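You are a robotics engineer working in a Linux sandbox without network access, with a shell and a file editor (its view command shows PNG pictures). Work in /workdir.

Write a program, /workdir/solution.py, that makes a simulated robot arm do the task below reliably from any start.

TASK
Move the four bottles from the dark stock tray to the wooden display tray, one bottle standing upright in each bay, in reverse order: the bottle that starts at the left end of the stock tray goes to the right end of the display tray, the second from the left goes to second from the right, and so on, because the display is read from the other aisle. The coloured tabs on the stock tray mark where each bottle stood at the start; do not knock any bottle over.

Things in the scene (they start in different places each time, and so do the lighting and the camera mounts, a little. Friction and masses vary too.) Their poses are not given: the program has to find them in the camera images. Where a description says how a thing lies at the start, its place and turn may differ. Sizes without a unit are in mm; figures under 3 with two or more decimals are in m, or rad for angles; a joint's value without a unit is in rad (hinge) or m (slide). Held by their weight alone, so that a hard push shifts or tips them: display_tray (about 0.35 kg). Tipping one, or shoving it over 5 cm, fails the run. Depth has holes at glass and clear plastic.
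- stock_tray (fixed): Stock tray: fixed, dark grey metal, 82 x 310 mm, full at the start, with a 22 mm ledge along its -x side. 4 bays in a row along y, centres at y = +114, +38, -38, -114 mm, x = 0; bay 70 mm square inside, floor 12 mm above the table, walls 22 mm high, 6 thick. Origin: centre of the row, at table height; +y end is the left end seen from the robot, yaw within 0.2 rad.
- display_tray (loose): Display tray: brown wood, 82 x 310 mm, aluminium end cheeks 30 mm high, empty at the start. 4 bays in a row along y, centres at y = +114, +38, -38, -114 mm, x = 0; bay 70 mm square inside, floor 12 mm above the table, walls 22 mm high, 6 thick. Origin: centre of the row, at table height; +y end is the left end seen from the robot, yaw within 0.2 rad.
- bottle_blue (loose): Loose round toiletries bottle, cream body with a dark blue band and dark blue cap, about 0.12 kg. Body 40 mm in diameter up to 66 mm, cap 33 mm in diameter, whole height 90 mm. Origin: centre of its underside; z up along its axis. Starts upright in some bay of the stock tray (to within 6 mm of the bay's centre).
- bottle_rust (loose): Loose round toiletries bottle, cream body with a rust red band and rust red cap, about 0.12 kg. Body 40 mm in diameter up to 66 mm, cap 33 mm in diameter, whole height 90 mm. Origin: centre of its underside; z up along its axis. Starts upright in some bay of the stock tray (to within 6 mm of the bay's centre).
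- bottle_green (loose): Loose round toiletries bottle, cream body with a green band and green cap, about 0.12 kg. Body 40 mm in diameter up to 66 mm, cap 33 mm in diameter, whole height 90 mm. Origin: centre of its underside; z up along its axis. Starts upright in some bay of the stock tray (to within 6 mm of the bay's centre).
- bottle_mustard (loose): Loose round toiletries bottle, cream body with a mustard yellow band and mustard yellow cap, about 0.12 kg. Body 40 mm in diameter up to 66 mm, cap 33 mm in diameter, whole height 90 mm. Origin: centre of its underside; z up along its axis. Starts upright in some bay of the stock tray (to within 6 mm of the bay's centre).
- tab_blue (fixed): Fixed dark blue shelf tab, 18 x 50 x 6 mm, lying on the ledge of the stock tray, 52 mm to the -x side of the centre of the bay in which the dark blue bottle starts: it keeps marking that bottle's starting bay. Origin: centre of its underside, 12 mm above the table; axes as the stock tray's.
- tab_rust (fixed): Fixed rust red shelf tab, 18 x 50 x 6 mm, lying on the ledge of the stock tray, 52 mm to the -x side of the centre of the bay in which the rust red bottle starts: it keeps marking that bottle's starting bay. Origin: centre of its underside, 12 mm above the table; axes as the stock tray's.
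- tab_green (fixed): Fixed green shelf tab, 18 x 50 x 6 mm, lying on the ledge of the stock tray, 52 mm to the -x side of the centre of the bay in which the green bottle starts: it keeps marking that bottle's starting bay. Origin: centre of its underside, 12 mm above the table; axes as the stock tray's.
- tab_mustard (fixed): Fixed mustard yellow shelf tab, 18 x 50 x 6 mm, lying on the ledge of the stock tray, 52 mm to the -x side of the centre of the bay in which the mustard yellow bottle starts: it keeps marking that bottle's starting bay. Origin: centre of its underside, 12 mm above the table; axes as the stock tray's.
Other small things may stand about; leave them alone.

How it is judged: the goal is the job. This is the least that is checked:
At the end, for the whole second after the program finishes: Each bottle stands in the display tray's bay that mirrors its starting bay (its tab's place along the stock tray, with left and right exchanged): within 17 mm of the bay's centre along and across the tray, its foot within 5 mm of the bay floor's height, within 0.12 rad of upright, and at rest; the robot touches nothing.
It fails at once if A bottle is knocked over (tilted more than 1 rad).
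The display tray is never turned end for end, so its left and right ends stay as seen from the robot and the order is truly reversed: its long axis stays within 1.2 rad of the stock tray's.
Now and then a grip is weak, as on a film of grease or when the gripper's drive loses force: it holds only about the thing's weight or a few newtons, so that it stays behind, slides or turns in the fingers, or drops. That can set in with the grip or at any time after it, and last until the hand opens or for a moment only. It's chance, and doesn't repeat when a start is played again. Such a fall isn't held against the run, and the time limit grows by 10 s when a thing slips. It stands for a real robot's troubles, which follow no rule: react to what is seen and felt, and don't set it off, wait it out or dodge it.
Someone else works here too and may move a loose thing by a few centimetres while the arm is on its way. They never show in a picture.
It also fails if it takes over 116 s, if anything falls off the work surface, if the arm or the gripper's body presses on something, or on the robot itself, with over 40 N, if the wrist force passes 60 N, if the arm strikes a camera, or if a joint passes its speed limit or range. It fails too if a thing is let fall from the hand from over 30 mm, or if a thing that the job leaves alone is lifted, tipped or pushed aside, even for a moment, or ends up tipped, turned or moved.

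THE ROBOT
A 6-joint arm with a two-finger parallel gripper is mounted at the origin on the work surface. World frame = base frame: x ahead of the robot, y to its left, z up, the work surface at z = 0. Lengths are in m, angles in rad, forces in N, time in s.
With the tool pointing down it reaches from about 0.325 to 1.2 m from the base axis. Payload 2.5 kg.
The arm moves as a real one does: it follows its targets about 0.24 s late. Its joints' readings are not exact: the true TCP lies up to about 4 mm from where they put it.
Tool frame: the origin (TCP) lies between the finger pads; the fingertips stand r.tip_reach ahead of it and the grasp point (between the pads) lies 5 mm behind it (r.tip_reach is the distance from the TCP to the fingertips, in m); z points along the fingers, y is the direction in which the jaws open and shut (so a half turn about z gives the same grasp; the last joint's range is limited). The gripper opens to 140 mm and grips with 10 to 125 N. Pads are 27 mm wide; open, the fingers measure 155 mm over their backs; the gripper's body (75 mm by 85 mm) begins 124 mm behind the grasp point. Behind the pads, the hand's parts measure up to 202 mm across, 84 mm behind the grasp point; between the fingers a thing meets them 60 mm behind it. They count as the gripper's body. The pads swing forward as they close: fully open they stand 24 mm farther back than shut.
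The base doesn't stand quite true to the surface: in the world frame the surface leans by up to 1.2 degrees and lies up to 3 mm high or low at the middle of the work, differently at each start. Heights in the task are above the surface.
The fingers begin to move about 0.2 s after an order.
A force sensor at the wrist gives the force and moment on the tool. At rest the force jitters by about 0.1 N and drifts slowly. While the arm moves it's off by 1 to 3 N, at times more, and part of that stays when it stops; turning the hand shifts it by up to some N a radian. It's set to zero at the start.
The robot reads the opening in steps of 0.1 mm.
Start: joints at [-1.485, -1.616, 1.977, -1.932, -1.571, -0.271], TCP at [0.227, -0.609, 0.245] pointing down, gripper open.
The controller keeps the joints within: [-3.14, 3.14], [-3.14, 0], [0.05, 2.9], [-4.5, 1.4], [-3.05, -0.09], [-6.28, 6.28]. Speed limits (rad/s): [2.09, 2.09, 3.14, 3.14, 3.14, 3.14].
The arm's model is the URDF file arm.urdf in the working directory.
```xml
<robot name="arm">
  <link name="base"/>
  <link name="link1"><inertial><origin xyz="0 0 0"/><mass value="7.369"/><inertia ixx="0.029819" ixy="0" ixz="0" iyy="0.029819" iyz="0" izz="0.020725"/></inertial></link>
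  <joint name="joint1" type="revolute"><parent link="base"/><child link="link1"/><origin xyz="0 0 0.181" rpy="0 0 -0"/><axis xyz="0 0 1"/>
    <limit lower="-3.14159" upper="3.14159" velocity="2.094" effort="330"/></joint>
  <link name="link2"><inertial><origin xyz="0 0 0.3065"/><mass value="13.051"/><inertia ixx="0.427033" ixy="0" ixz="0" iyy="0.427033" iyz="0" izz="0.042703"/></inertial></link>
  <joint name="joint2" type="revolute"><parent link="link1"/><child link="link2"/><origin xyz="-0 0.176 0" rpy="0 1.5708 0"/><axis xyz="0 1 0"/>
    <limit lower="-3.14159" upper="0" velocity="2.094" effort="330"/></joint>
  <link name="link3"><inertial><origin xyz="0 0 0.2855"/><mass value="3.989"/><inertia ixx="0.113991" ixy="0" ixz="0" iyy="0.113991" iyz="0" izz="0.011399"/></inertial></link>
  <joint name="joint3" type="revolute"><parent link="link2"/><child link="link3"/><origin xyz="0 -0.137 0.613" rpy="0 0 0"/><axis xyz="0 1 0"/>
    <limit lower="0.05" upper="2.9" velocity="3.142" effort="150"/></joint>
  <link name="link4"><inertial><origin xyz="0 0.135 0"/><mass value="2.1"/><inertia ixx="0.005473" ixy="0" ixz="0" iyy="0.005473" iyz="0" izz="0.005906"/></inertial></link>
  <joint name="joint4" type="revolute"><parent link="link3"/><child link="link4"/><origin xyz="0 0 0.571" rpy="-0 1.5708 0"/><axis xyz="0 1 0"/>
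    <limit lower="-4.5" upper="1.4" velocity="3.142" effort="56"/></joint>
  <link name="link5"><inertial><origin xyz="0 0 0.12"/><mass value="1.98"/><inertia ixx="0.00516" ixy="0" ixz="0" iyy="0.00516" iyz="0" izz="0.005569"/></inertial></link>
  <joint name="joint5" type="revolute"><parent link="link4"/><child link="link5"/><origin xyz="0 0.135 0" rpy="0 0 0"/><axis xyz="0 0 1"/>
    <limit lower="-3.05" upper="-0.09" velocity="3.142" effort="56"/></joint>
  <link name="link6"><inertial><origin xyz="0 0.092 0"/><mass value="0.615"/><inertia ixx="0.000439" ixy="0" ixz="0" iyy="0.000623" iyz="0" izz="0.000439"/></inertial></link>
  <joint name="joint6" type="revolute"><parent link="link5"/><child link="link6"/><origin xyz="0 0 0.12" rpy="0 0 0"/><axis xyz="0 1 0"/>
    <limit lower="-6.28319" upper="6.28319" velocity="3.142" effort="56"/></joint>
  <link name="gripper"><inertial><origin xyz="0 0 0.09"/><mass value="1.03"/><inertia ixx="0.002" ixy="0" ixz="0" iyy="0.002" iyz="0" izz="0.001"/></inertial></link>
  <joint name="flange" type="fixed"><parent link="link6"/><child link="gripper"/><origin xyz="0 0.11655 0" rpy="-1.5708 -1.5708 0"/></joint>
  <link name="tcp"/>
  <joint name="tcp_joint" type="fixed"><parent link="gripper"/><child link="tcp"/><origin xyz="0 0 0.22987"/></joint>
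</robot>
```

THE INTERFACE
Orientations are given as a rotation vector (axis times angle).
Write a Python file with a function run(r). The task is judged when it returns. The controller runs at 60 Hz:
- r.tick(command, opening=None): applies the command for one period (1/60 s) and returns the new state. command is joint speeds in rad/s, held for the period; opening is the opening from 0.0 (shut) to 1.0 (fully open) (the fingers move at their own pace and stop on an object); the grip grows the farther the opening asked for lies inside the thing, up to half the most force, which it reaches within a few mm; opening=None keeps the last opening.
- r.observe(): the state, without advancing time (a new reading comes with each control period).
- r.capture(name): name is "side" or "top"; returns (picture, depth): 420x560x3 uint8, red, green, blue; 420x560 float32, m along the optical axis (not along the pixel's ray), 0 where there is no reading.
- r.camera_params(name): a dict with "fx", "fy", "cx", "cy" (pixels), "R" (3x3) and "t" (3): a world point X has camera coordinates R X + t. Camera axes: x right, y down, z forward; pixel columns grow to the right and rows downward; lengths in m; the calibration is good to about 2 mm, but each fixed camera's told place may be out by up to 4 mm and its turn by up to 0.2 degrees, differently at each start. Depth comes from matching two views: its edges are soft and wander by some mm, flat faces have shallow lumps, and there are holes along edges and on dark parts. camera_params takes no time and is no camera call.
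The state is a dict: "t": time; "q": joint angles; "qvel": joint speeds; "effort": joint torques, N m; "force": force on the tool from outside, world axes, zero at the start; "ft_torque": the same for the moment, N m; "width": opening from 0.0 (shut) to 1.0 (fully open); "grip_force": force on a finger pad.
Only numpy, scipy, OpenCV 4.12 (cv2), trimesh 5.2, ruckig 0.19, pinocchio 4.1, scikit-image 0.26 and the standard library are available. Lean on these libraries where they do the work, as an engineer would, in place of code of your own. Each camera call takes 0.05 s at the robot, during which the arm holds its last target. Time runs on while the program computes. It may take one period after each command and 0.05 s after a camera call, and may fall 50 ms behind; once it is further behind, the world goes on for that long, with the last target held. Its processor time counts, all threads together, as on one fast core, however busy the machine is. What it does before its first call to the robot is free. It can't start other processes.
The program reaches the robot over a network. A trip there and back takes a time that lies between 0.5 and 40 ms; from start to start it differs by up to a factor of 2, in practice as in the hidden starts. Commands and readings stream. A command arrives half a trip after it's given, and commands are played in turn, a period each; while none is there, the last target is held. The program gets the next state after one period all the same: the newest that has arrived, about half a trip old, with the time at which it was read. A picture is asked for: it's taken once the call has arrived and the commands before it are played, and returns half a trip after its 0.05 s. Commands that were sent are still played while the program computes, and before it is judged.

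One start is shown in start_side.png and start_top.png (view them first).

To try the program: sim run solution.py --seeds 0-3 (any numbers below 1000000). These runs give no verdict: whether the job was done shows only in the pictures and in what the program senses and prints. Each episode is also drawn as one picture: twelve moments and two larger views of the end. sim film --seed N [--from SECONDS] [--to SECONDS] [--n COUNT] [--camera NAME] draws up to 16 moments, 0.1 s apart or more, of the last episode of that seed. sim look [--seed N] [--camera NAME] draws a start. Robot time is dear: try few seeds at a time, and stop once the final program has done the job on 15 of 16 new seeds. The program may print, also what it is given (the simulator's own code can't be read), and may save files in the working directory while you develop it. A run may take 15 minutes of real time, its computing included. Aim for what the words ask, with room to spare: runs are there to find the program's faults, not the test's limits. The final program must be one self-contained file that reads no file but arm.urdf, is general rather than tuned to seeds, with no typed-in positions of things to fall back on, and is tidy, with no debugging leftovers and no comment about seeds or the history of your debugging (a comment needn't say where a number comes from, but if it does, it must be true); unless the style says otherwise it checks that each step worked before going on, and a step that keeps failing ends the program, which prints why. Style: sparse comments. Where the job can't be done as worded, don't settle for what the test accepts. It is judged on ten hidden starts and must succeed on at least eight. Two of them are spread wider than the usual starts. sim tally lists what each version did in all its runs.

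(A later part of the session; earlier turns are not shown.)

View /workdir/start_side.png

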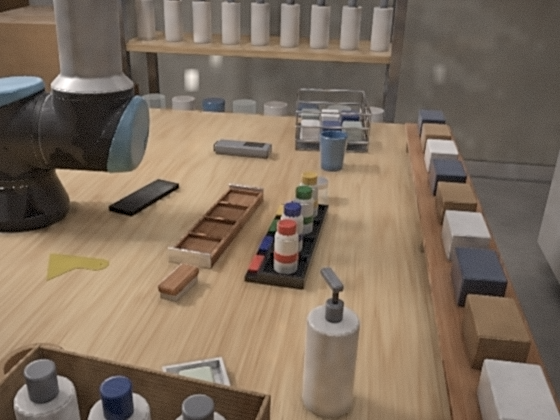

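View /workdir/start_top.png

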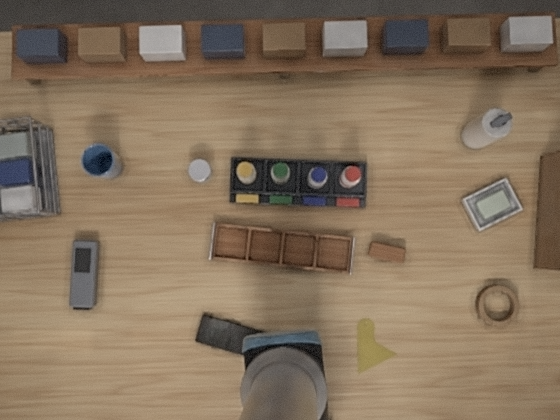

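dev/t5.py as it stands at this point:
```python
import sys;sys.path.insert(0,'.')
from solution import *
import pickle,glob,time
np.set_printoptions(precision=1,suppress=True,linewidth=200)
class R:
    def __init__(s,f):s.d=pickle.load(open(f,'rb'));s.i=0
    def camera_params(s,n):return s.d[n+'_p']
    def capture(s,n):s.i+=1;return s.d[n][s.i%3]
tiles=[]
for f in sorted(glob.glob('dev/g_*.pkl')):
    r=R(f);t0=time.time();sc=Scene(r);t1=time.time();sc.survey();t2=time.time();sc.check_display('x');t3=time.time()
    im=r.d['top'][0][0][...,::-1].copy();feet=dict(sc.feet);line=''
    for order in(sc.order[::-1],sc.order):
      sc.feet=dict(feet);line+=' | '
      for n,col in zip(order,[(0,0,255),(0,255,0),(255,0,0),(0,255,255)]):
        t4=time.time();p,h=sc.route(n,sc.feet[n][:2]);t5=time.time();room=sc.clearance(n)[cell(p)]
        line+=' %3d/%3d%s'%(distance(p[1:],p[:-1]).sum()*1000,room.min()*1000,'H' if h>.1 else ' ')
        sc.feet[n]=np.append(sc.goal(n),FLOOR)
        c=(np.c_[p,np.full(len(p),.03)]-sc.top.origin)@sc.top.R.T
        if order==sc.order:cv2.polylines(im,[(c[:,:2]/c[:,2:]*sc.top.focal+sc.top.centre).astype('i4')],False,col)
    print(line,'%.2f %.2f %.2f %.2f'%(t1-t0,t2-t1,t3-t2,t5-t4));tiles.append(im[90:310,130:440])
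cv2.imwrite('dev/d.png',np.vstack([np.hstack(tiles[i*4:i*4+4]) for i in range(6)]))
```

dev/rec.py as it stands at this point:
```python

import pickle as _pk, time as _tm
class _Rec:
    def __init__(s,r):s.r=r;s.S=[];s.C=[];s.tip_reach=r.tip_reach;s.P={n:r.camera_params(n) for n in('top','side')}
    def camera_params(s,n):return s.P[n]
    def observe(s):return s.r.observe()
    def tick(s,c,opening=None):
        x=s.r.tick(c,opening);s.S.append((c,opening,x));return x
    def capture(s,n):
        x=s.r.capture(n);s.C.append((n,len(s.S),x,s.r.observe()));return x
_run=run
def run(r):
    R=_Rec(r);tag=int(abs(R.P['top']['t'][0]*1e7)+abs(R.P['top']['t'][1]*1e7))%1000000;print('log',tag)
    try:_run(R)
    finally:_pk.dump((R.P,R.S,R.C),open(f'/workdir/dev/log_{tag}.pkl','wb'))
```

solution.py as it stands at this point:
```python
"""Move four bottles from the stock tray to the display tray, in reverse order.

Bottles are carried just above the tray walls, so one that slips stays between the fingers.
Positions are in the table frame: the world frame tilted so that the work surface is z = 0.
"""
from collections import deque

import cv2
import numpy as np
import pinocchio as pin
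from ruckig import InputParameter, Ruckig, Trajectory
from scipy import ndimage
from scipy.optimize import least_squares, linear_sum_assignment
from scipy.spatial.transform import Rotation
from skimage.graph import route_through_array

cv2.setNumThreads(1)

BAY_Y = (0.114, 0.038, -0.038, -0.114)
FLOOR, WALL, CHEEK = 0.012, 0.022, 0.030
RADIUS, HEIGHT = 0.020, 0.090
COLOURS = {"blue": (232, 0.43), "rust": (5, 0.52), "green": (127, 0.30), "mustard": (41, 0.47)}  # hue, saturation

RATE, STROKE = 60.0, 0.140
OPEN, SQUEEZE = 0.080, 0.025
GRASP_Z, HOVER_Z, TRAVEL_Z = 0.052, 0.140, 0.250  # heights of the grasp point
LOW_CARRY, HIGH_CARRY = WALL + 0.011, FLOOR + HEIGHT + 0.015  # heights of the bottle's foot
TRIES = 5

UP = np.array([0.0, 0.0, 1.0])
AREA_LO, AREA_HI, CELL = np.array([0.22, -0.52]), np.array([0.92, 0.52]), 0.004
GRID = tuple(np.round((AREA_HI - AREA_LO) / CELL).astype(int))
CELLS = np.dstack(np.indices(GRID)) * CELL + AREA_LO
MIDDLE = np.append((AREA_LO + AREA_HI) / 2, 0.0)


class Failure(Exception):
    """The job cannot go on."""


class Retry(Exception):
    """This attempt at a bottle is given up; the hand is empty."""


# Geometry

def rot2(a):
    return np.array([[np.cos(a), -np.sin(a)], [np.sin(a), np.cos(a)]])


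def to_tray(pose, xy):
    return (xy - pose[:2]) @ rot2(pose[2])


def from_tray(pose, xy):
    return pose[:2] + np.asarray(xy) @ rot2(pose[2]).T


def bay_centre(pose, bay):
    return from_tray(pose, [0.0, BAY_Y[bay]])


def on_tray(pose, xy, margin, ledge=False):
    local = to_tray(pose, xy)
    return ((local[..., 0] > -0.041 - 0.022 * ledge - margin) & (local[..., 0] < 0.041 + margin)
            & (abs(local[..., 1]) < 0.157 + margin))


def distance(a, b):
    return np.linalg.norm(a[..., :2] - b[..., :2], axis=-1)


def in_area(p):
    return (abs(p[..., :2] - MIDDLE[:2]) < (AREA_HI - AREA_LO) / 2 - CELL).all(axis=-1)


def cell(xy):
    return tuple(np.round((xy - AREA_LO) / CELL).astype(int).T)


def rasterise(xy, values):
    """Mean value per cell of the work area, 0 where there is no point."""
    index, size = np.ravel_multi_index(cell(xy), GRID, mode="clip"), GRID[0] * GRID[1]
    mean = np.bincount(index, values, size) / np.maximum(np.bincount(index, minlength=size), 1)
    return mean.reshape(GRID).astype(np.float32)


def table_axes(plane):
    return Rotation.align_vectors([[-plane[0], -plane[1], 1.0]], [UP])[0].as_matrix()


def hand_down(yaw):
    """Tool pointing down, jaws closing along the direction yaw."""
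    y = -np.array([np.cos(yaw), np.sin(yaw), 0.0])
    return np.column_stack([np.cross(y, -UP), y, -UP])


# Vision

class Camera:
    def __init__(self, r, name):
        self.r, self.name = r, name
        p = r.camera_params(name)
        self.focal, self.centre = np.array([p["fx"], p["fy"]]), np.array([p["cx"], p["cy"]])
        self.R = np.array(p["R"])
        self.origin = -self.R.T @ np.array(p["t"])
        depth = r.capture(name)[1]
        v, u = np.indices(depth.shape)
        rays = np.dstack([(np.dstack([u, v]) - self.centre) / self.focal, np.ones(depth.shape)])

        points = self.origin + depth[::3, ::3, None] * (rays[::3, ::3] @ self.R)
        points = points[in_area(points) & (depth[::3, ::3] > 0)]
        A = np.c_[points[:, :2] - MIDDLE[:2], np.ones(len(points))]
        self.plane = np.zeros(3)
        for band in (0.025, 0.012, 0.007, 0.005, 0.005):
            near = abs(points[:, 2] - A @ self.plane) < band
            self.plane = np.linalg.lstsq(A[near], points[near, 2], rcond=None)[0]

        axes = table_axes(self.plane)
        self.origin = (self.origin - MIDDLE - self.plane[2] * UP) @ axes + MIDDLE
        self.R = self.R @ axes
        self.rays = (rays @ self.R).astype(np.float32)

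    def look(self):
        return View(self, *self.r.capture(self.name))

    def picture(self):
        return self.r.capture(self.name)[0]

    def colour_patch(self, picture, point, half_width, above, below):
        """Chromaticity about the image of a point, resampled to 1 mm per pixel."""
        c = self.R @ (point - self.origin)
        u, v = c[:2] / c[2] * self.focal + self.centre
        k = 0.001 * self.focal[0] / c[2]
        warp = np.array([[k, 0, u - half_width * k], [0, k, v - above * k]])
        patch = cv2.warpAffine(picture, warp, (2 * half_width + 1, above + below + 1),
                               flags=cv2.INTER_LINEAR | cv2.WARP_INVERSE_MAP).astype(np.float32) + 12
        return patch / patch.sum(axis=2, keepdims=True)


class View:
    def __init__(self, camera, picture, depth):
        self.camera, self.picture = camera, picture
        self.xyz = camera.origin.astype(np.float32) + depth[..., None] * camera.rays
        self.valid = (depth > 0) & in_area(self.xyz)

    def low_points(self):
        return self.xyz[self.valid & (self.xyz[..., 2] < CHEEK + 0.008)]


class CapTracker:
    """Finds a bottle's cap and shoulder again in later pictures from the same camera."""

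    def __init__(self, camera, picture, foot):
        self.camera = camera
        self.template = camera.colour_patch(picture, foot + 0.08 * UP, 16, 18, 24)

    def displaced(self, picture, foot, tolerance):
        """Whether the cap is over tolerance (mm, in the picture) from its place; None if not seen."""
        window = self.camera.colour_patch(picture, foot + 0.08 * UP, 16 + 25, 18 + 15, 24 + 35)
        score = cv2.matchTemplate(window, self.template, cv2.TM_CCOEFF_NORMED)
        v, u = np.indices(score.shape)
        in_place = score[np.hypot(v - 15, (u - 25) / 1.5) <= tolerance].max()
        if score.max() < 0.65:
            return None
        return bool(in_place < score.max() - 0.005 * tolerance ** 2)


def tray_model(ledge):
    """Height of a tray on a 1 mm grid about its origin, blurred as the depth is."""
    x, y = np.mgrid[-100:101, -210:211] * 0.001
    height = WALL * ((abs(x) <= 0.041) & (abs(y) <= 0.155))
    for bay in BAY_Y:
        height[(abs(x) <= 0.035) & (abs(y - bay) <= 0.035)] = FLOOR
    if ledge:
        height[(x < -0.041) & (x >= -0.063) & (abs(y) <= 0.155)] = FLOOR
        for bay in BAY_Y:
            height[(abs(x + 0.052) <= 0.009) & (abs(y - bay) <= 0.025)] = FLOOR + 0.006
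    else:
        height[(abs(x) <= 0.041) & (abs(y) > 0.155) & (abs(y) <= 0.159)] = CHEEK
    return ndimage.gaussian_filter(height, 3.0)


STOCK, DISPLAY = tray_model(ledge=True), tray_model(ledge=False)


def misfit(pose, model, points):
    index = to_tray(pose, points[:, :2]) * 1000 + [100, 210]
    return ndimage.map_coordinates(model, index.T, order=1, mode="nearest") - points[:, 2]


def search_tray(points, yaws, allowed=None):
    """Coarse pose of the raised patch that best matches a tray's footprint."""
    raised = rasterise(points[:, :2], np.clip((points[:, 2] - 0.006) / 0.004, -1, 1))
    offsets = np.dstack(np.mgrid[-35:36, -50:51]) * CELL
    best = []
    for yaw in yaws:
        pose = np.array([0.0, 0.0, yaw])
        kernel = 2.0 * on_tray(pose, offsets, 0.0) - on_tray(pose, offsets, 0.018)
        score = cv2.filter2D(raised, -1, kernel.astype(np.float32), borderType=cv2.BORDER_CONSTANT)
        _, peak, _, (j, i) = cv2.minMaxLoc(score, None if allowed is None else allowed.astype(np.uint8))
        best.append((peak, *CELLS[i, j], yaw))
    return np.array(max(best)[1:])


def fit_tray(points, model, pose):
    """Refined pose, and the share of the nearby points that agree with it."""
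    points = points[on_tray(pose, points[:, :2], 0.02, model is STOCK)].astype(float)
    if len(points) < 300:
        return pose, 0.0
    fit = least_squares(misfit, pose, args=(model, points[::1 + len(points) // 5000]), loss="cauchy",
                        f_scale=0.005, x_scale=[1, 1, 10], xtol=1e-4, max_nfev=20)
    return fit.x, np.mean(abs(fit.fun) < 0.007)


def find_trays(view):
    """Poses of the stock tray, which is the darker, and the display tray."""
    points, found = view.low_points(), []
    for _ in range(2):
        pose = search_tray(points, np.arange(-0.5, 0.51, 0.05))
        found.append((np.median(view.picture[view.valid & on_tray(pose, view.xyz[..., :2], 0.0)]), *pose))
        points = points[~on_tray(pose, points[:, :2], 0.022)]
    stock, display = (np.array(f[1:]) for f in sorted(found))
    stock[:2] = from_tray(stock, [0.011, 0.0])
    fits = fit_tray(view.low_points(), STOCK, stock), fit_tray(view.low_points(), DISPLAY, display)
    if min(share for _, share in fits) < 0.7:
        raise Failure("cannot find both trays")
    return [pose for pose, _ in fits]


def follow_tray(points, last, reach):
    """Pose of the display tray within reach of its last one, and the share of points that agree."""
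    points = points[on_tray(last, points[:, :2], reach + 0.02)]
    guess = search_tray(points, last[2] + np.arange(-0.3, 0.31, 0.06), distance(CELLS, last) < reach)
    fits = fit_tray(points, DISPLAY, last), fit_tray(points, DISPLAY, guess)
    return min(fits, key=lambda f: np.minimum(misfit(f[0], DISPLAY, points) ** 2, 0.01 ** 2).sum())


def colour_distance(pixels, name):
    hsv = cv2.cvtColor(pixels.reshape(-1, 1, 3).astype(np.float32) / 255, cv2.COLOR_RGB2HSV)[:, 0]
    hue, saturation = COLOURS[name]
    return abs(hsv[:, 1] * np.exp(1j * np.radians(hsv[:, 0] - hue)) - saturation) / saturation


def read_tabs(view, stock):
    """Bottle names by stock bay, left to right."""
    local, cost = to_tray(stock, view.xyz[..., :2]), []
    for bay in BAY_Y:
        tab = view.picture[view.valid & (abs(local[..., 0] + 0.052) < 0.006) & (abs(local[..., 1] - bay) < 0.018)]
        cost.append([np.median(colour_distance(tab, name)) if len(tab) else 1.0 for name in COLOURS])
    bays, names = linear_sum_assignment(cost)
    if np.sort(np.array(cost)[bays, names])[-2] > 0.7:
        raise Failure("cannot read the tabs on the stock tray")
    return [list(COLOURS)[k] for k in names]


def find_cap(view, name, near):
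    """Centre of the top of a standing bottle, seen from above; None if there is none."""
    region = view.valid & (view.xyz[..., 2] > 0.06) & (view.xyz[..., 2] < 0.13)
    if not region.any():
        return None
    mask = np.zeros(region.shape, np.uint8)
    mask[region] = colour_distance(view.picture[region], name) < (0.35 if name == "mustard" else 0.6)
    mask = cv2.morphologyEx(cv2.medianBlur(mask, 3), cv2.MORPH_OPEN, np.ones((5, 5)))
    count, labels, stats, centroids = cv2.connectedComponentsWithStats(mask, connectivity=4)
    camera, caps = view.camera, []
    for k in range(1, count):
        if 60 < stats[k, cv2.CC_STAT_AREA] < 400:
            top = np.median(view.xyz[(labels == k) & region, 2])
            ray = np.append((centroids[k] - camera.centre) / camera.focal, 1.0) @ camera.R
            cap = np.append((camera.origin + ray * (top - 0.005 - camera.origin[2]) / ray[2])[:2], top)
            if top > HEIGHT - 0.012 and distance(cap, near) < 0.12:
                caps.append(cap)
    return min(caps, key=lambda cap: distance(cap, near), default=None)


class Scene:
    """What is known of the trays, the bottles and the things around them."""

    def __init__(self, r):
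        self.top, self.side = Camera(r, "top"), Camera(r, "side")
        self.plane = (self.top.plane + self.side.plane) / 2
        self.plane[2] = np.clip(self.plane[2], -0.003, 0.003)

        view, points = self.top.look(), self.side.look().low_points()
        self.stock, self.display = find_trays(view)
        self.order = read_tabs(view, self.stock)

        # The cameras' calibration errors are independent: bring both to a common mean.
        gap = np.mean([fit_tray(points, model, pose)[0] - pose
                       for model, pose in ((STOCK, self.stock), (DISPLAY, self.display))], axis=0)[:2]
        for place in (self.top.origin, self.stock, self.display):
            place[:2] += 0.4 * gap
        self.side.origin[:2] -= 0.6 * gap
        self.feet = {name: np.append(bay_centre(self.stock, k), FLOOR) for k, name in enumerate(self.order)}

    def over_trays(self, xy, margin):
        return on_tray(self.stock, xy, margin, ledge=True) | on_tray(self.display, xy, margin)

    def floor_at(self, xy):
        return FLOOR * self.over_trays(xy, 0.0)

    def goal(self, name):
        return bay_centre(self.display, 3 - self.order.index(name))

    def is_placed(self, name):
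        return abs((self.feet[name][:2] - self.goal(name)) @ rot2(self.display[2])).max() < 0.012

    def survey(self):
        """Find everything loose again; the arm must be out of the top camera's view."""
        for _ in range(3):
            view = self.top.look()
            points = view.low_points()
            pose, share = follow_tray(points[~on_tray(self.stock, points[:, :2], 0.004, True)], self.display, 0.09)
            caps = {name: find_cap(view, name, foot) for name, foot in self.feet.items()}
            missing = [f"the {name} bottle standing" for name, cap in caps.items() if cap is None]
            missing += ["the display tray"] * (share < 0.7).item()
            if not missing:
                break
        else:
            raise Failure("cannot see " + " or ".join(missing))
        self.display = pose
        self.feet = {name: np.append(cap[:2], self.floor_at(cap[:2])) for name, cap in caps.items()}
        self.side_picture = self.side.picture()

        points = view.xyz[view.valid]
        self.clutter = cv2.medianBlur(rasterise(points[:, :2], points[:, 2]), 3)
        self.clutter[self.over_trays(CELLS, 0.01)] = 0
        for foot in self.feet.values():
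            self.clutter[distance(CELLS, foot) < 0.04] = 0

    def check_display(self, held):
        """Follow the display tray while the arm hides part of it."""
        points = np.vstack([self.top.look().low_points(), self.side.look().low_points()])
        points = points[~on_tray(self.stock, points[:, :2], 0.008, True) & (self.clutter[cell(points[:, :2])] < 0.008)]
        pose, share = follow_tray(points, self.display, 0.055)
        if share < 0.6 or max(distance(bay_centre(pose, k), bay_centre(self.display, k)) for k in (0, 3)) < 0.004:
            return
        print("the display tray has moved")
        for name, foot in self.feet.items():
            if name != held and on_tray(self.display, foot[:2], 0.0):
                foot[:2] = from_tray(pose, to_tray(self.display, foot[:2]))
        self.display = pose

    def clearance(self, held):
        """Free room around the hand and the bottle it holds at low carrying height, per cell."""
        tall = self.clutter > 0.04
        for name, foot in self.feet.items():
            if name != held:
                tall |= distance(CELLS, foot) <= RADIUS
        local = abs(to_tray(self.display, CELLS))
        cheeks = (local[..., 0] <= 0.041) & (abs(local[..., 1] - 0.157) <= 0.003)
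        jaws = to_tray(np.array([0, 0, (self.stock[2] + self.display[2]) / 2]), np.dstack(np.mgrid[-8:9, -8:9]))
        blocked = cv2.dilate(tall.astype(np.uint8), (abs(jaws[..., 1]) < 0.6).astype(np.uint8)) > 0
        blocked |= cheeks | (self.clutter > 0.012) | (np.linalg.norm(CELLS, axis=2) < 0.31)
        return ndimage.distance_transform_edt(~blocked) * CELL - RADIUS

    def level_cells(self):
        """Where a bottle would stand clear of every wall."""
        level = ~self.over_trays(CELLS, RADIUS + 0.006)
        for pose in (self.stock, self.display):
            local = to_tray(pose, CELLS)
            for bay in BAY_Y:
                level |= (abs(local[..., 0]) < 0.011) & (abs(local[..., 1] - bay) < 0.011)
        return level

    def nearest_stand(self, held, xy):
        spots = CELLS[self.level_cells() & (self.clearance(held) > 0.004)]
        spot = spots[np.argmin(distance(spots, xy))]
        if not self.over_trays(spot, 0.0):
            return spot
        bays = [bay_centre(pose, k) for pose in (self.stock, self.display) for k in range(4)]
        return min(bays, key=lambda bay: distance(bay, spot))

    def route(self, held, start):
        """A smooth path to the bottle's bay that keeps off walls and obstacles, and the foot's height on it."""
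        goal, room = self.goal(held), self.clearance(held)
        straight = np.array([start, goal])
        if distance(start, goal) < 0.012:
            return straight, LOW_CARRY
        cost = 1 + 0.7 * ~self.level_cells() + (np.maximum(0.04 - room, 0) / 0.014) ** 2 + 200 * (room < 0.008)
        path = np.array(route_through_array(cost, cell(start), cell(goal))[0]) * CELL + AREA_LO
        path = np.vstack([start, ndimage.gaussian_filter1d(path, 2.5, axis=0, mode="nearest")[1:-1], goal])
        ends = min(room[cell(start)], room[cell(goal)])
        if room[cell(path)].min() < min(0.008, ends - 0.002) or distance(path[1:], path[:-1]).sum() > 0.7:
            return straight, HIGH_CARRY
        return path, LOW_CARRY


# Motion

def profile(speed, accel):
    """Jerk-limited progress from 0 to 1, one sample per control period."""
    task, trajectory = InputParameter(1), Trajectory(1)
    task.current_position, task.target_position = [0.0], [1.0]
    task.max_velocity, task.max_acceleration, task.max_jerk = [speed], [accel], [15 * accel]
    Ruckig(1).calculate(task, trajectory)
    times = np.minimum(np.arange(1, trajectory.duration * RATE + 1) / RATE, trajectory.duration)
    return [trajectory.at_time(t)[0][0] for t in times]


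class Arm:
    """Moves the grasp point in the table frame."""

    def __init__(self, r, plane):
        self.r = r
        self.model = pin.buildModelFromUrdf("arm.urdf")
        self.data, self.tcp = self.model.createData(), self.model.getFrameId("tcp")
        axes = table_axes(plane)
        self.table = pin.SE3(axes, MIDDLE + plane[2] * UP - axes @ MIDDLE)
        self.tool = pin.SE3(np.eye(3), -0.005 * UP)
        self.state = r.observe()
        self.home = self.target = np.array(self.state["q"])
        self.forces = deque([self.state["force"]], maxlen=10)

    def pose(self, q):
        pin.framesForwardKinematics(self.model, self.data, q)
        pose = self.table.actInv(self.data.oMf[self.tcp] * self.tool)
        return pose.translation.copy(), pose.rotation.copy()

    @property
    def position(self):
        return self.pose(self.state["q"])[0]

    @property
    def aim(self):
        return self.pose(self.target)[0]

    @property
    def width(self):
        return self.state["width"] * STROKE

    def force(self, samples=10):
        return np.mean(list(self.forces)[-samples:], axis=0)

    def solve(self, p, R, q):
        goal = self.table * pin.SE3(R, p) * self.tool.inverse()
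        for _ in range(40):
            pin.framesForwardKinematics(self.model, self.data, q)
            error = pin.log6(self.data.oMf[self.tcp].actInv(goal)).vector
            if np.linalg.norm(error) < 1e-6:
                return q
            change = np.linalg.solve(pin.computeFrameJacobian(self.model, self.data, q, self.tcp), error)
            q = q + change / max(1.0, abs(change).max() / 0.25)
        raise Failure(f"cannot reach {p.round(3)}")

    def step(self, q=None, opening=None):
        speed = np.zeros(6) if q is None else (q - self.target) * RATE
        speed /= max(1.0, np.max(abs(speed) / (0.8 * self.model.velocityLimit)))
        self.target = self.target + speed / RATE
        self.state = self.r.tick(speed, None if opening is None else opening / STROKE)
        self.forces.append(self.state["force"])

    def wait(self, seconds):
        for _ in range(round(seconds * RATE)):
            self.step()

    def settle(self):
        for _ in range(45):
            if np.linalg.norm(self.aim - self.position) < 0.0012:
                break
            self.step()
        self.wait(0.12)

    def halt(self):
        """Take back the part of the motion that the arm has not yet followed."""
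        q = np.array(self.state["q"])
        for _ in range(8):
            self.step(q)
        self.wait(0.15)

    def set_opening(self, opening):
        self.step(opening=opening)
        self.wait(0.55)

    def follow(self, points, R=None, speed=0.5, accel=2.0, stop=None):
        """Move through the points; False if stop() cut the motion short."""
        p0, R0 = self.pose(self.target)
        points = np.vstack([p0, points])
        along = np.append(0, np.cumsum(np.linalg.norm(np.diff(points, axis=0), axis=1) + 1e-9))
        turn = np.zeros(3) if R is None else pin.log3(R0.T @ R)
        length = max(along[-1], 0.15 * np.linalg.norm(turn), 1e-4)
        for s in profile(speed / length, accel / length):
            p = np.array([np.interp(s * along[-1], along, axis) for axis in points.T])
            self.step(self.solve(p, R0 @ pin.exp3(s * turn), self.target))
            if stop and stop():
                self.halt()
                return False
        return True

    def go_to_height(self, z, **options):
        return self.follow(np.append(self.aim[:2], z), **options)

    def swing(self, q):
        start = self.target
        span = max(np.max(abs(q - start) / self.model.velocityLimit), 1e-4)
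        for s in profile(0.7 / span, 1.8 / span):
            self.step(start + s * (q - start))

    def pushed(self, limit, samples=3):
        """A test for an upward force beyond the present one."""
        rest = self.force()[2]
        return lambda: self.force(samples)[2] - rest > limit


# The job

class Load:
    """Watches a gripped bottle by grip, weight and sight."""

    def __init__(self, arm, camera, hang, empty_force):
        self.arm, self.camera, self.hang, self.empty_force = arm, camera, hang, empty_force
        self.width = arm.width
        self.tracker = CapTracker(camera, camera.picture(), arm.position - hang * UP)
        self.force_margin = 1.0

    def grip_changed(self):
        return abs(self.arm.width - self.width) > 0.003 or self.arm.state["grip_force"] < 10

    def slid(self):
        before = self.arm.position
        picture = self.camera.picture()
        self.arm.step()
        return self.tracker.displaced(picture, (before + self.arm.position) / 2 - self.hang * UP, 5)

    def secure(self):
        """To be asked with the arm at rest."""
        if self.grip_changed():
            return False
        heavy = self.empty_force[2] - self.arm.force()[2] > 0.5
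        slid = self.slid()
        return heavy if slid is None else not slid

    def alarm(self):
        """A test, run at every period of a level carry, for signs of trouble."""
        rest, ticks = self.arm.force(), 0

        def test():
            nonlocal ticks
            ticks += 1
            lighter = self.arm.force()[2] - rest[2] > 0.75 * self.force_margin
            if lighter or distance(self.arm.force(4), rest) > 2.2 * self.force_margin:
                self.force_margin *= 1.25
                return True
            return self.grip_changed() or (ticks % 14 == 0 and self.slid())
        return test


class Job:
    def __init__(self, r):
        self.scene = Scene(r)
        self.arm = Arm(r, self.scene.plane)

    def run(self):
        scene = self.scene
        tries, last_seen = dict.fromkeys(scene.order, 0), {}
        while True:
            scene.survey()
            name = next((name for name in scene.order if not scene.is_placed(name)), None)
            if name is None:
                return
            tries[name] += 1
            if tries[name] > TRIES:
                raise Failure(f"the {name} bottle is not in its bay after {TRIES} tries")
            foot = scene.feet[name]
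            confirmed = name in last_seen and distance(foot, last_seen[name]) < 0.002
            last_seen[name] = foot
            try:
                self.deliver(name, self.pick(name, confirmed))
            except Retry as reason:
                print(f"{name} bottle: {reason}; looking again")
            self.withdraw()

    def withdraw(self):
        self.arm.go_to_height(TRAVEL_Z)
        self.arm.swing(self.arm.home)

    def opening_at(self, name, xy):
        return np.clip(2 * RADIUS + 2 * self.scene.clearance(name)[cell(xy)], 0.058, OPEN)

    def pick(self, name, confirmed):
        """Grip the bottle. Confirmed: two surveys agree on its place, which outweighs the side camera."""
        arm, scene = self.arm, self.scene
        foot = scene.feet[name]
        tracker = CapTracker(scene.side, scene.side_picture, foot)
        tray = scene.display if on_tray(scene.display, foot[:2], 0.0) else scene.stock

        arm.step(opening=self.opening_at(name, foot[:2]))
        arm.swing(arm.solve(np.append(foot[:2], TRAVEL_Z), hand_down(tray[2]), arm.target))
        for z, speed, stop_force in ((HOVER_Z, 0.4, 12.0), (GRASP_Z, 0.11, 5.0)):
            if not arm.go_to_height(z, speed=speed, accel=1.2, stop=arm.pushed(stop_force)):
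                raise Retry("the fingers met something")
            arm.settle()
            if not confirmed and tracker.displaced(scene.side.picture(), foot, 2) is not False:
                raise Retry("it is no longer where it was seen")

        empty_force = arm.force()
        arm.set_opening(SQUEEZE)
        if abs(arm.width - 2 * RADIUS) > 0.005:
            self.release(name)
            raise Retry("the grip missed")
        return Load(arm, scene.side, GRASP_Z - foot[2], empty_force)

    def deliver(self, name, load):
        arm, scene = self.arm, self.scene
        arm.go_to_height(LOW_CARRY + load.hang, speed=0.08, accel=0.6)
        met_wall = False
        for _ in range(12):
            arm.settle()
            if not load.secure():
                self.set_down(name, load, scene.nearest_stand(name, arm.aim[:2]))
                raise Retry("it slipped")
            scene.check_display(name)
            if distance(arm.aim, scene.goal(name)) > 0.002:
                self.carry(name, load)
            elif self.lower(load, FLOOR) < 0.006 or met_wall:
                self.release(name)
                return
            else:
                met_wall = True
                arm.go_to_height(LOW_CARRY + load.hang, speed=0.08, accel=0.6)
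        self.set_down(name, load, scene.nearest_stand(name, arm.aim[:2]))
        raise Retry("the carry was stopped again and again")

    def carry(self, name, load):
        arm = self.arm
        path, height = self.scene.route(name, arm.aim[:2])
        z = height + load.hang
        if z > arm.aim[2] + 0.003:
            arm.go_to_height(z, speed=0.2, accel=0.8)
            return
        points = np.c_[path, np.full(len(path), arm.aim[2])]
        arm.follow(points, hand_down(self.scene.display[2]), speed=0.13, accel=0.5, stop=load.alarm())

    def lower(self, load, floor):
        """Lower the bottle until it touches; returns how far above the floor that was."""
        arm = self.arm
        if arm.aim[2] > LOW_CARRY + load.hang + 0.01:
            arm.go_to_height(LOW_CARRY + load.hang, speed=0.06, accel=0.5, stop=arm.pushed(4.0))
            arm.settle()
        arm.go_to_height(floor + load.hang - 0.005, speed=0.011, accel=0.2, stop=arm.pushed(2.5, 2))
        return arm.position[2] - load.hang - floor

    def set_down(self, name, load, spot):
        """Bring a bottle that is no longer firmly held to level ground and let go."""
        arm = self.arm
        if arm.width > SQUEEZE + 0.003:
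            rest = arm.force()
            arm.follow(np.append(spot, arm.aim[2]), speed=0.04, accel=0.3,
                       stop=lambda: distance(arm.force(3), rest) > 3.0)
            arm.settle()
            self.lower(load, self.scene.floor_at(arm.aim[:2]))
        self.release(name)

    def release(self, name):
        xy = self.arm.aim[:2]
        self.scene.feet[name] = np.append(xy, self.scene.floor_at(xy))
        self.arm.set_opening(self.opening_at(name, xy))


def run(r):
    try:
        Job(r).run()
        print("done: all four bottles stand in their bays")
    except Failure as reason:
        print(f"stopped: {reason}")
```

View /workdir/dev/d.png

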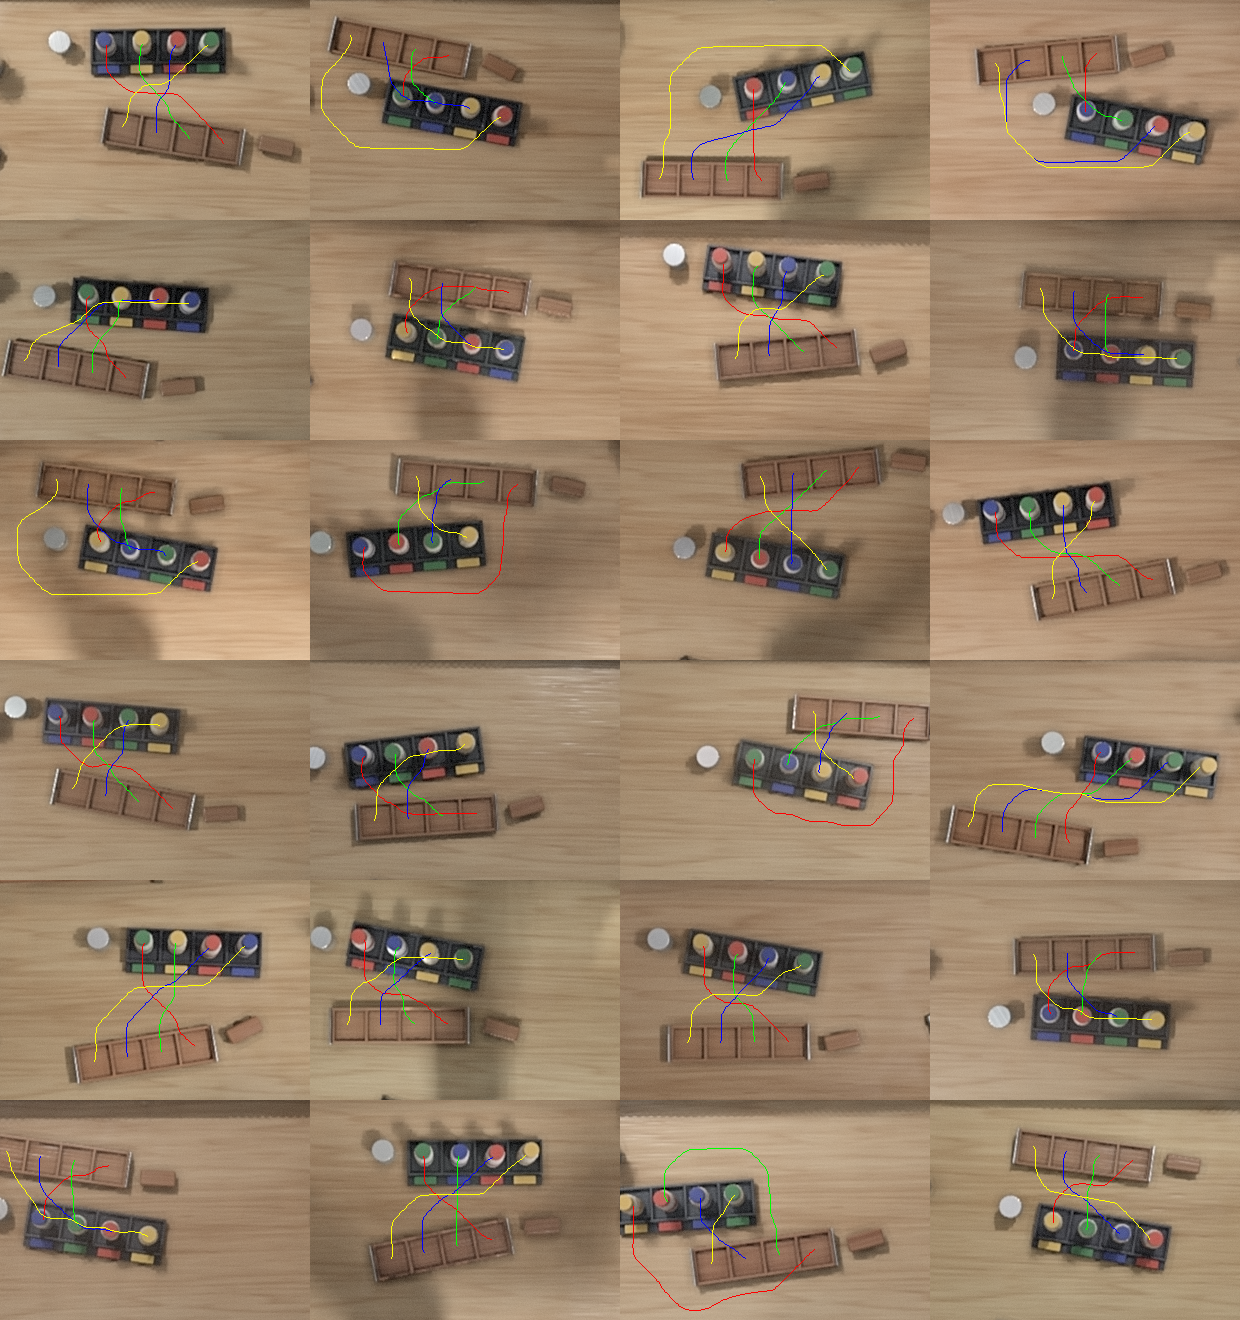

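```bash
cd /workdir; python - <<'E'
s=open('solution.py').read()
a=s.index("    def route(self");b=s.index("# Motion")
s=s[:a]+'''    def route(self, held, start):
        """Path to the bottle's bay, the foot's height on it and its cost: low if there is room, else overhead."""
        goal, room = self.goal(held), self.clearance(held)
        straight = np.array([start, goal])
        if distance(start, goal) < 0.012:
            return straight, LOW_CARRY, 0.0
        cost = 1 + 0.7 * ~self.level_cells() + (np.maximum(0.04 - room, 0) / 0.016) ** 2 + 30 * (room < 0.015)
        cost[np.linalg.norm(CELLS, axis=2) < MIN_REACH] = 1000
        cells, total = route_through_array(cost, cell(start), cell(goal))
        path = ndimage.gaussian_filter1d(np.array(cells) * CELL + AREA_LO, 2.5, axis=0, mode="nearest")
        path = np.vstack([start, path[1:-1], goal])
        needed = min(0.015, room[cell(straight)].min() - 0.002)
        if room[cell(path)].min() < needed or distance(path[1:], path[:-1]).sum() > 0.65:
            return straight, HIGH_CARRY, 2.0
        return path, LOW_CARRY, total * CELL

    def best_sequence(self):
        """The order of moves that leaves the easiest routes."""
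        @cache
        def cost(name, moved):
            later = copy(self)
            later.feet = self.feet | {other: np.append(self.goal(other), FLOOR) for other in moved}
            return later.route(name, self.feet[name][:2])[2]
        return min(permutations(self.order),
                   key=lambda names: sum(cost(name, frozenset(names[:k])) for k, name in enumerate(names)))


'''+s[b:]
s=s.replace("from collections import deque\n","from collections import deque\nfrom copy import copy\nfrom functools import cache\nfrom itertools import permutations\n")
s=s.replace(" | (np.linalg.norm(CELLS, axis=2) < 0.31)","").replace("RATE, STROKE = 60.0, 0.140","RATE, STROKE, MIN_REACH = 60.0, 0.140, 0.35")
s=s.replace("path, height = self","path, height, _ = self")
s=s.replace('''        tries, last_seen = dict.fromkeys(scene.order, 0), {}
        while True:
            scene.survey()
            name = next((name for name in scene.order if not scene.is_placed(name)), None)
            if name is None:
                return
''','''        scene.survey()
        sequence = scene.best_sequence()
        tries, last_seen = dict.fromkeys(sequence, 0), {}
        while name := next((name for name in sequence if not scene.is_placed(name)), None):
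''').replace("            self.withdraw()\n","            self.withdraw()\n            scene.survey()\n")
s=s.replace('''    def lower(self, load, floor):''','''    def lower(self, load, floor, doubt=0.0):''').replace('''        if arm.aim[2] > LOW_CARRY + load.hang + 0.01:
            arm.go_to_height(LOW_CARRY + load.hang, speed=0.06, accel=0.5, stop=arm.pushed(4.0))
''','''        slow_from = LOW_CARRY + load.hang + doubt
        if arm.aim[2] > slow_from + 0.005:
            arm.go_to_height(slow_from, speed=0.09, accel=0.5, stop=arm.pushed(4.0))
''').replace("self.scene.floor_at(arm.aim[:2]))\n        self.release","self.scene.floor_at(arm.aim[:2]), doubt=0.03)\n        self.release")
open('solution.py','w').write(s)
t=open('dev/t5.py').read().replace("for order in(sc.order[::-1],sc.order):","t6=time.time();best=sc.best_sequence();line+='%.2f'%(time.time()-t6)+str([sc.order.index(n) for n in best])\n    for order in(best,):").replace("p,h=","p,h,_=").replace("order==sc.order","1")
open('dev/t5.py','w').write(t)
E
OMP_NUM_THREADS=1 python dev/t5.py
cat > dev/trace.py <<'E'

_T={'arm':None}
def _t():return '%.1f'%_T['arm'].state['t'] if _T['arm'] else '0'
def _wrap(cls,name,fn):
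    f=getattr(cls,name)
    def g(self,*a,**k):
        x=f(self,*a,**k);m=fn(self,x,*a,**k)
        if m:print(_t(),m)
        return x
    setattr(cls,name,g)
_mm=lambda v:str(np.round(np.asarray(v)*1000).astype(int).tolist()).replace(' ','')
_wrap(Arm,'__init__',lambda s,x,*a:_T.update(arm=s))
_wrap(Scene,'survey',lambda s,x:'SURVEY '+_mm(s.display)+' '+' '.join(n[0]+(('*'+_mm((f[:2]-s.goal(n))@rot2(s.display[2]))) if distance(f,s.goal(n))<.04 else _mm(f[:2])) for n,f in s.feet.items()))
_wrap(Arm,'halt',lambda s,x:None if s.aim[2]<.056 else f'  halt {_mm(s.aim)} F{s.force().round(1)} w{s.width*1000:.1f} g{s.state["grip_force"]:.0f}')
_wrap(Load,'secure',lambda s,x:None if x and s.empty_force[2]-s.arm.force()[2]>.7 else f'  secure={x} wt {s.empty_force[2]-s.arm.force()[2]:.2f} w{s.arm.width*1000:.1f} g{s.arm.state["grip_force"]:.0f} {_mm(s.arm.aim)}')
_wrap(Load,'slid',lambda s,x:None if x is False else f'  slid={x}')
_wrap(Job,'lower',lambda s,x,*a,**k:None if abs(x)<.003 else f'  lower {x*1000:.1f}')
_wrap(Job,'pick',lambda s,x,*a,**k:f'  grip {a[0]} w{x.width*1000:.1f}' if abs(x.width-.0379)>.0005 else None)
_wrap(Scene,'route',lambda s,x,*a:'  HIGH' if x[1]>.1 and _T['arm'].state['t']>3 else None)
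_wrap(Scene,'check_display',lambda s,x,*a:None)
E
cat > dev/go.sh <<'E'
cd /workdir; cat solution.py dev/trace.py dev/rec.py > dev/x.py; sim run dev/x.py --seeds $1 | grep -v -e drawn -e printed: | sed 's/(forces smoothed.*limit)//'
E
sh dev/go.sh 0-3
```

```text
0.29[0, 3, 2, 1] |  386/ 20  299/ 20  208/ 36  251/ 32  0.20 0.07 0.06 0.01
0.35[0, 3, 1, 2] |  162/ 20  607/ 20  150/ 35  290/ 16  0.17 0.07 0.06 0.01
0.31[3, 2, 1, 0] |  569/ 20  419/ 36  276/ 35  207/ 20  0.17 0.07 0.06 0.01
0.35[0, 1, 2, 3] |  138/ 23  206/ 19  563/ 31  617/ 23  0.19 0.07 0.06 0.01
0.33[3, 2, 0, 1] |  454/ 23  308/ 32  213/ 20  184/ 32  0.19 0.08 0.07 0.01
0.32[0, 1, 2, 3] |  299/ 23  153/ 36  167/ 34  316/ 21  0.18 0.08 0.07 0.01
0.28[0, 3, 2, 1] |  368/ 20  295/ 20  204/ 32  228/ 36  0.17 0.07 0.07 0.01
0.31[0, 1, 2, 3] |  225/ 23  135/ 36  249/ 35  393/ 20  0.18 0.07 0.06 0.01
0.37[0, 1, 3, 2] |  191/ 20  145/ 34  536/ 20  279/ 32  0.18 0.07 0.07 0.01
0.35[3, 2, 1, 0] |  190/ 20  153/ 36  270/ 33  422/ 23  0.19 0.08 0.07 0.01
0.34[3, 2, 1, 0] |  277/ 20  208/ 36  268/ 36  416/ 20  0.19 0.08 0.07 0.01
0.33[0, 3, 2, 1] |  442/ 21  257/ 20  214/ 35  290/ 34  0.19 0.09 0.07 0.01
0.32[0, 3, 2, 1] |  364/ 20  286/ 20  181/ 36  225/ 32  0.19 0.08 0.07 0.01
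0.34[3, 2, 1, 0] |  303/ 20  171/ 33  187/ 30  331/ 20  0.18 0.07 0.07 0.01
0.31[3, 2, 1, 0] |  196/ 23  154/ 32  282/ 33  440/ 23  0.16 0.07 0.06 0.01
0.34[3, 2, 0, 1] |  607/ 20  460/ 36  226/ 21  305/ 34  0.17 0.07 0.06 0.01
0.30[3, 2, 0, 1] |  480/ 21  317/ 36  274/ 23  252/ 36  0.19 0.07 0.07 0.01
0.33[3, 0, 1, 2] |  339/ 20  307/ 23  191/ 36  207/ 33  0.18 0.07 0.07 0.01
0.32[3, 0, 1, 2] |  353/ 23  326/ 20  214/ 32  227/ 34  0.19 0.07 0.07 0.01
0.32[3, 2, 1, 0] |  348/ 23  201/ 36  149/ 32  272/ 20  0.19 0.08 0.07 0.01
0.35[0, 1, 3, 2] |  208/ 19  145/ 32  532/ 20  263/ 32  0.18 0.07 0.07 0.01
0.30[0, 1, 2, 3] |  257/ 20  202/ 33  287/ 34  443/ 21  0.18 0.08 0.07 0.01
0.33[3, 2, 1, 0] |  168/ 20  177/ 32  330/ 36  548/ 20  0.18 0.08 0.07 0.01
0.31[3, 0, 1, 2] |  390/ 21  262/ 23  174/ 33  240/ 33  0.19 0.08 0.07 0.01
seed 0: stopped at 74.39 s: the program stopped with an error, or used up its computing time (74.39 s, 1.6 s of it while the program computed)
  peaks : {'wrist_N': 11.32, 'joint_speed': 0.7}
    Traceback (most recent call last):
      File "/workdir/dev/x.py", line 716, in run
        finally:_pk.dump((R.P,R.S,R.C),open(f'/workdir/dev/log_{tag}.pkl','wb'))
                ~~~~~~~~^^^^^^^^^^^^^^^^^^^^^^^^^^^^^^^^^^^^^^^^^^^^^^^^^^^^^^^^
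    OSError: [Errno 27] File too large
    log 492040
    0.4 SURVEY [668,75,97] b[548,-12] g[527,-91] r[515,-164] m[501,-242]
    11.2   halt [679,-39,57] F[0.5 0.1 4.2] w37.8 g63
    11.2   lower 5.0
    13.8 SURVEY [667,75,94] b*[2,-3] g[527,-91] r[513,-165] m[501,-242]
    22.2   halt [651,30,73] F[ 0.2  0.  -1.1] w38.0 g61
    28.9 SURVEY [667,76,92] b*[1,-3] g*[-2,-2] r[513,-165] m[501,-243]
    46.5 SURVEY [667,75,96] b*[0,-2] g*[0,0] r*[1,-3] m[501,-241]
    52.0   secure=False wt 1.12 w39.4 g9 [501,-241,73]
    53.8   halt [498,-239,67] F[ 0.3 -0.1 -0.7] w39.5 g9
    53.8   lower 14.3
    mustard bottle: it slipped; looking again
    56.0 SURVEY [667,76,91] b*[2,-3] g*[1,-1] r*[0,-3] m[497,-240]
    74.2 SURVEY [667,75,102] b*[0,-3] g*[0,-1] r*[2,-3] m*[3,0]
    done: all four bottles stand in their bays
seed 1: stopped at 65.57 s: the program stopped with an error, or used up its computing time (65.57 s, 1.48 s of it while the program computed)
  peaks : {'wrist_N': 13.83, 'joint_speed': 0.7}
    Traceback (most recent call last):
      File "/workdir/dev/x.py", line 716, in run
        finally:_pk.dump((R.P,R.S,R.C),open(f'/workdir/dev/log_{tag}.pkl','wb'))
                ~~~~~~~~^^^^^^^^^^^^^^^^^^^^^^^^^^^^^^^^^^^^^^^^^^^^^^^^^^^^^^^^
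    OSError: [Errno 27] File too large
    log 671780
    0.4 SURVEY [399,146,-35] r[600,45] b[614,-26] m[627,-103] g[640,-171]
    12.8   halt [419,245,73] F[-0.3  0.  -1.2] w38.2 g61
    20.0 SURVEY [399,146,-34] r[600,46] b[613,-27] m[626,-104] g*[-2,-1]
    36.4 SURVEY [399,145,-32] r[600,45] b[614,-28] m*[-1,-2] g*[-1,-2]
    50.6 SURVEY [399,146,-35] r*[1,1] b[615,-27] m*[0,-5] g*[-2,-2]
    65.4 SURVEY [399,146,-41] r*[1,0] b*[-2,-1] m*[0,-3] g*[-3,-2]
    done: all four bottles stand in their bays
seed 2: stopped at 61.35 s: the program stopped with an error, or used up its computing time (61.35 s, 1.48 s of it while the program computed)
  peaks : {'wrist_N': 11.11, 'joint_speed': 0.7}
    Traceback (most recent call last):
      File "/workdir/dev/x.py", line 716, in run
        finally:_pk.dump((R.P,R.S,R.C),open(f'/workdir/dev/log_{tag}.pkl','wb'))
                ~~~~~~~~^^^^^^^^^^^^^^^^^^^^^^^^^^^^^^^^^^^^^^^^^^^^^^^^^^^^^^^^
    OSError: [Errno 27] File too large
    log 404452
    0.4 SURVEY [697,144,-173] g[579,132] b[566,60] m[555,-19] r[538,-89]
    7.9   slid=None
    11.6   halt [678,32,58] F[ 0.4 -0.2  4.4] w37.6 g63
    11.6   lower 5.7
    14.2 SURVEY [697,144,-171] g*[0,0] b[566,60] m[555,-19] r[537,-89]
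    32.4 SURVEY [698,144,-181] g*[0,0] b[566,59] m[555,-18] r*[1,-2]
    46.1 SURVEY [698,143,-179] g*[0,1] b*[2,1] m[555,-18] r*[-1,-3]
    61.2 SURVEY [697,143,-187] g*[2,1] b*[3,1] m*[2,-1] r*[0,-2]
    done: all four bottles stand in their bays
seed 3: stopped at 60.55 s: the program stopped with an error, or used up its computing time (60.55 s, 1.46 s of it while the program computed)
  peaks : {'wrist_N': 19.93, 'joint_speed': 0.69}
    Traceback (most recent call last):
      File "/workdir/dev/x.py", line 716, in run
        finally:_pk.dump((R.P,R.S,R.C),open(f'/workdir/dev/log_{tag}.pkl','wb'))
                ~~~~~~~~^^^^^^^^^^^^^^^^^^^^^^^^^^^^^^^^^^^^^^^^^^^^^^^^^^^^^^^^
    OSError: [Errno 27] File too large
    log 414223
    0.4 SURVEY [478,-22,-138] b[679,132] m[681,51] r[681,-24] g[683,-96]
    16.7 SURVEY [478,-23,-145] b*[0,2] m[682,52] r[682,-25] g[684,-95]
    31.7 SURVEY [477,-23,-140] b*[0,2] m[682,51] r[680,-25] g*[2,-1]
    39.9   slid=None
    40.2   slid=None
    40.5   slid=None
    41.2   slid=None
    46.3 SURVEY [478,-22,-133] b*[-2,2] m*[-2,0] r[682,-24] g*[2,-2]
    60.4 SURVEY [477,-23,-141] b*[0,3] m*[-2,2] r*[-1,0] g*[2,-1]
    done: all four bottles stand in their bays
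4 run
```

```bash
cd /workdir; rm dev/log_*; python - <<'E'
s=open('dev/rec.py').read()
s=s.replace("s.C.append((n,len(s.S),x,s.r.observe()))","s.C.append((n,len(s.S),x if n=='top' else (x[0],None),s.r.observe()))")
s=s.replace("finally:_pk.dump((R.P,R.S,R.C)","finally:_pk.dump((R.P,R.S,[(n,i,(cv2.imencode('.jpg',x[0],[1,97,cv2.IMWRITE_JPEG_SAMPLING_FACTOR,0x111111])[1],None if x[1] is None else (x[1]*1e4).clip(0,65535).astype('u2')),st) for n,i,x,st in R.C])")
open('dev/rec.py','w').write(s)
E
sh dev/go.sh 4-7; ls -la dev/log*
```

```text
seed 4: ran (82.52 s, 1.73 s of it while the program computed)
  peaks : {'wrist_N': 11.76, 'joint_speed': 0.69}
    log 622004
    0.4 SURVEY [656,24,-127] m[547,140] g[536,72] r[523,-4] b[511,-78]
    15.9 SURVEY [656,24,-129] m*[-6,1] g[534,71] r[523,-4] b[511,-79]
    21.7   secure=False wt 0.51 w39.5 g7 [534,71,73]
    24.8   lower -3.2
    green bottle: it slipped; looking again
    27.4 SURVEY [656,24,-129] m*[-6,2] g[534,71] r[523,-5] b[511,-78]
    34.0   slid=None
    34.3   slid=None
    34.6   slid=None
    34.9   slid=None
    35.2   slid=None
    35.8   slid=None
    40.9 SURVEY [656,24,-131] m*[-7,2] g*[-6,-1] r[523,-4] b[511,-78]
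    54.6 SURVEY [657,25,-130] m*[-6,2] g*[-6,-2] r*[-5,-4] b[511,-79]
    60.2   secure=False wt 0.51 w39.8 g3 [511,-79,73]
    63.2   lower -3.2
    blue bottle: it slipped; looking again
    65.6 SURVEY [656,24,-126] m*[-7,0] g*[-6,-2] r*[-4,-3] b[506,-79]
    80.8 SURVEY [657,24,-125] m*[-8,2] g*[-7,-1] r*[-5,-4] b*[-5,-3]
    done: all four bottles stand in their bays
seed 5: ran (64.25 s, 1.66 s of it while the program computed)
  peaks : {'wrist_N': 17.48, 'joint_speed': 0.7}
    log 455486
    0.4 SURVEY [455,174,-182] g[619,142] m[611,67] r[609,-13] b[598,-80]
    17.7 SURVEY [455,174,-185] g[619,142] m[611,68] r[609,-13] b*[-1,1]
    33.0 SURVEY [455,174,-190] g[619,142] m[612,68] r*[-1,-3] b*[-1,-1]
    40.0   slid=None
    47.3 SURVEY [455,174,-187] g*[-3,0] m[612,67] r*[-2,-1] b*[-1,0]
    55.4   halt [500,131,73] F[ 0.1 -0.1 -1.5] w38.0 g61
    62.6 SURVEY [455,173,-185] g*[-3,1] m*[0,1] r*[-2,-1] b*[-1,1]
    done: all four bottles stand in their bays
seed 6: ran (59.88 s, 1.59 s of it while the program computed)
  peaks : {'wrist_N': 12.09, 'joint_speed': 0.69}
    log 436462
    0.4 SURVEY [640,-24,-66] b[511,16] r[505,-66] m[503,-139] g[495,-216]
    15.0 SURVEY [639,-23,-74] b*[-1,0] r[503,-65] m[504,-140] g[495,-215]
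    28.1 SURVEY [640,-23,-68] b*[-2,-1] r*[-4,2] m[504,-140] g[495,-215]
    42.5 SURVEY [640,-22,-71] b*[-2,-1] r*[-5,1] m*[-4,-1] g[495,-216]
    52.4   slid=None
    58.2 SURVEY [640,-24,-75] b*[-1,0] r*[-4,1] m*[-4,0] g*[-2,1]
    done: all four bottles stand in their bays
seed 7: ran (61.57 s, 1.63 s of it while the program computed)
  peaks : {'wrist_N': 15.38, 'joint_speed': 0.69}
    log 498515
    0.4 SURVEY [495,-9,130] r[695,137] m[691,60] b[680,-8] g[675,-90]
    16.5 SURVEY [495,-10,132] r*[-7,5] m[690,61] b[680,-9] g[674,-90]
    24.8   slid=None
    25.1   slid=None
    25.4   slid=None
    31.6 SURVEY [495,-10,129] r*[-7,4] m[691,61] b[682,-8] g*[-4,3]
    45.9 SURVEY [496,-10,133] r*[-7,3] m*[-8,2] b[680,-8] g*[-5,2]
    59.9 SURVEY [496,-9,128] r*[-7,2] m*[-8,2] b*[-6,3] g*[-5,1]
    done: all four bottles stand in their bays
4 run
-rw-r--r-- 1 agent agent 19189928 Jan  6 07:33 dev/log_436462.pkl
-rw-r--r-- 1 agent agent 20862890 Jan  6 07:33 dev/log_455486.pkl
-rw-r--r-- 1 agent agent 19597986 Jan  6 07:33 dev/log_498515.pkl
-rw-r--r-- 1 agent agent 21289435 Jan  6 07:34 dev/log_622004.pkl
```

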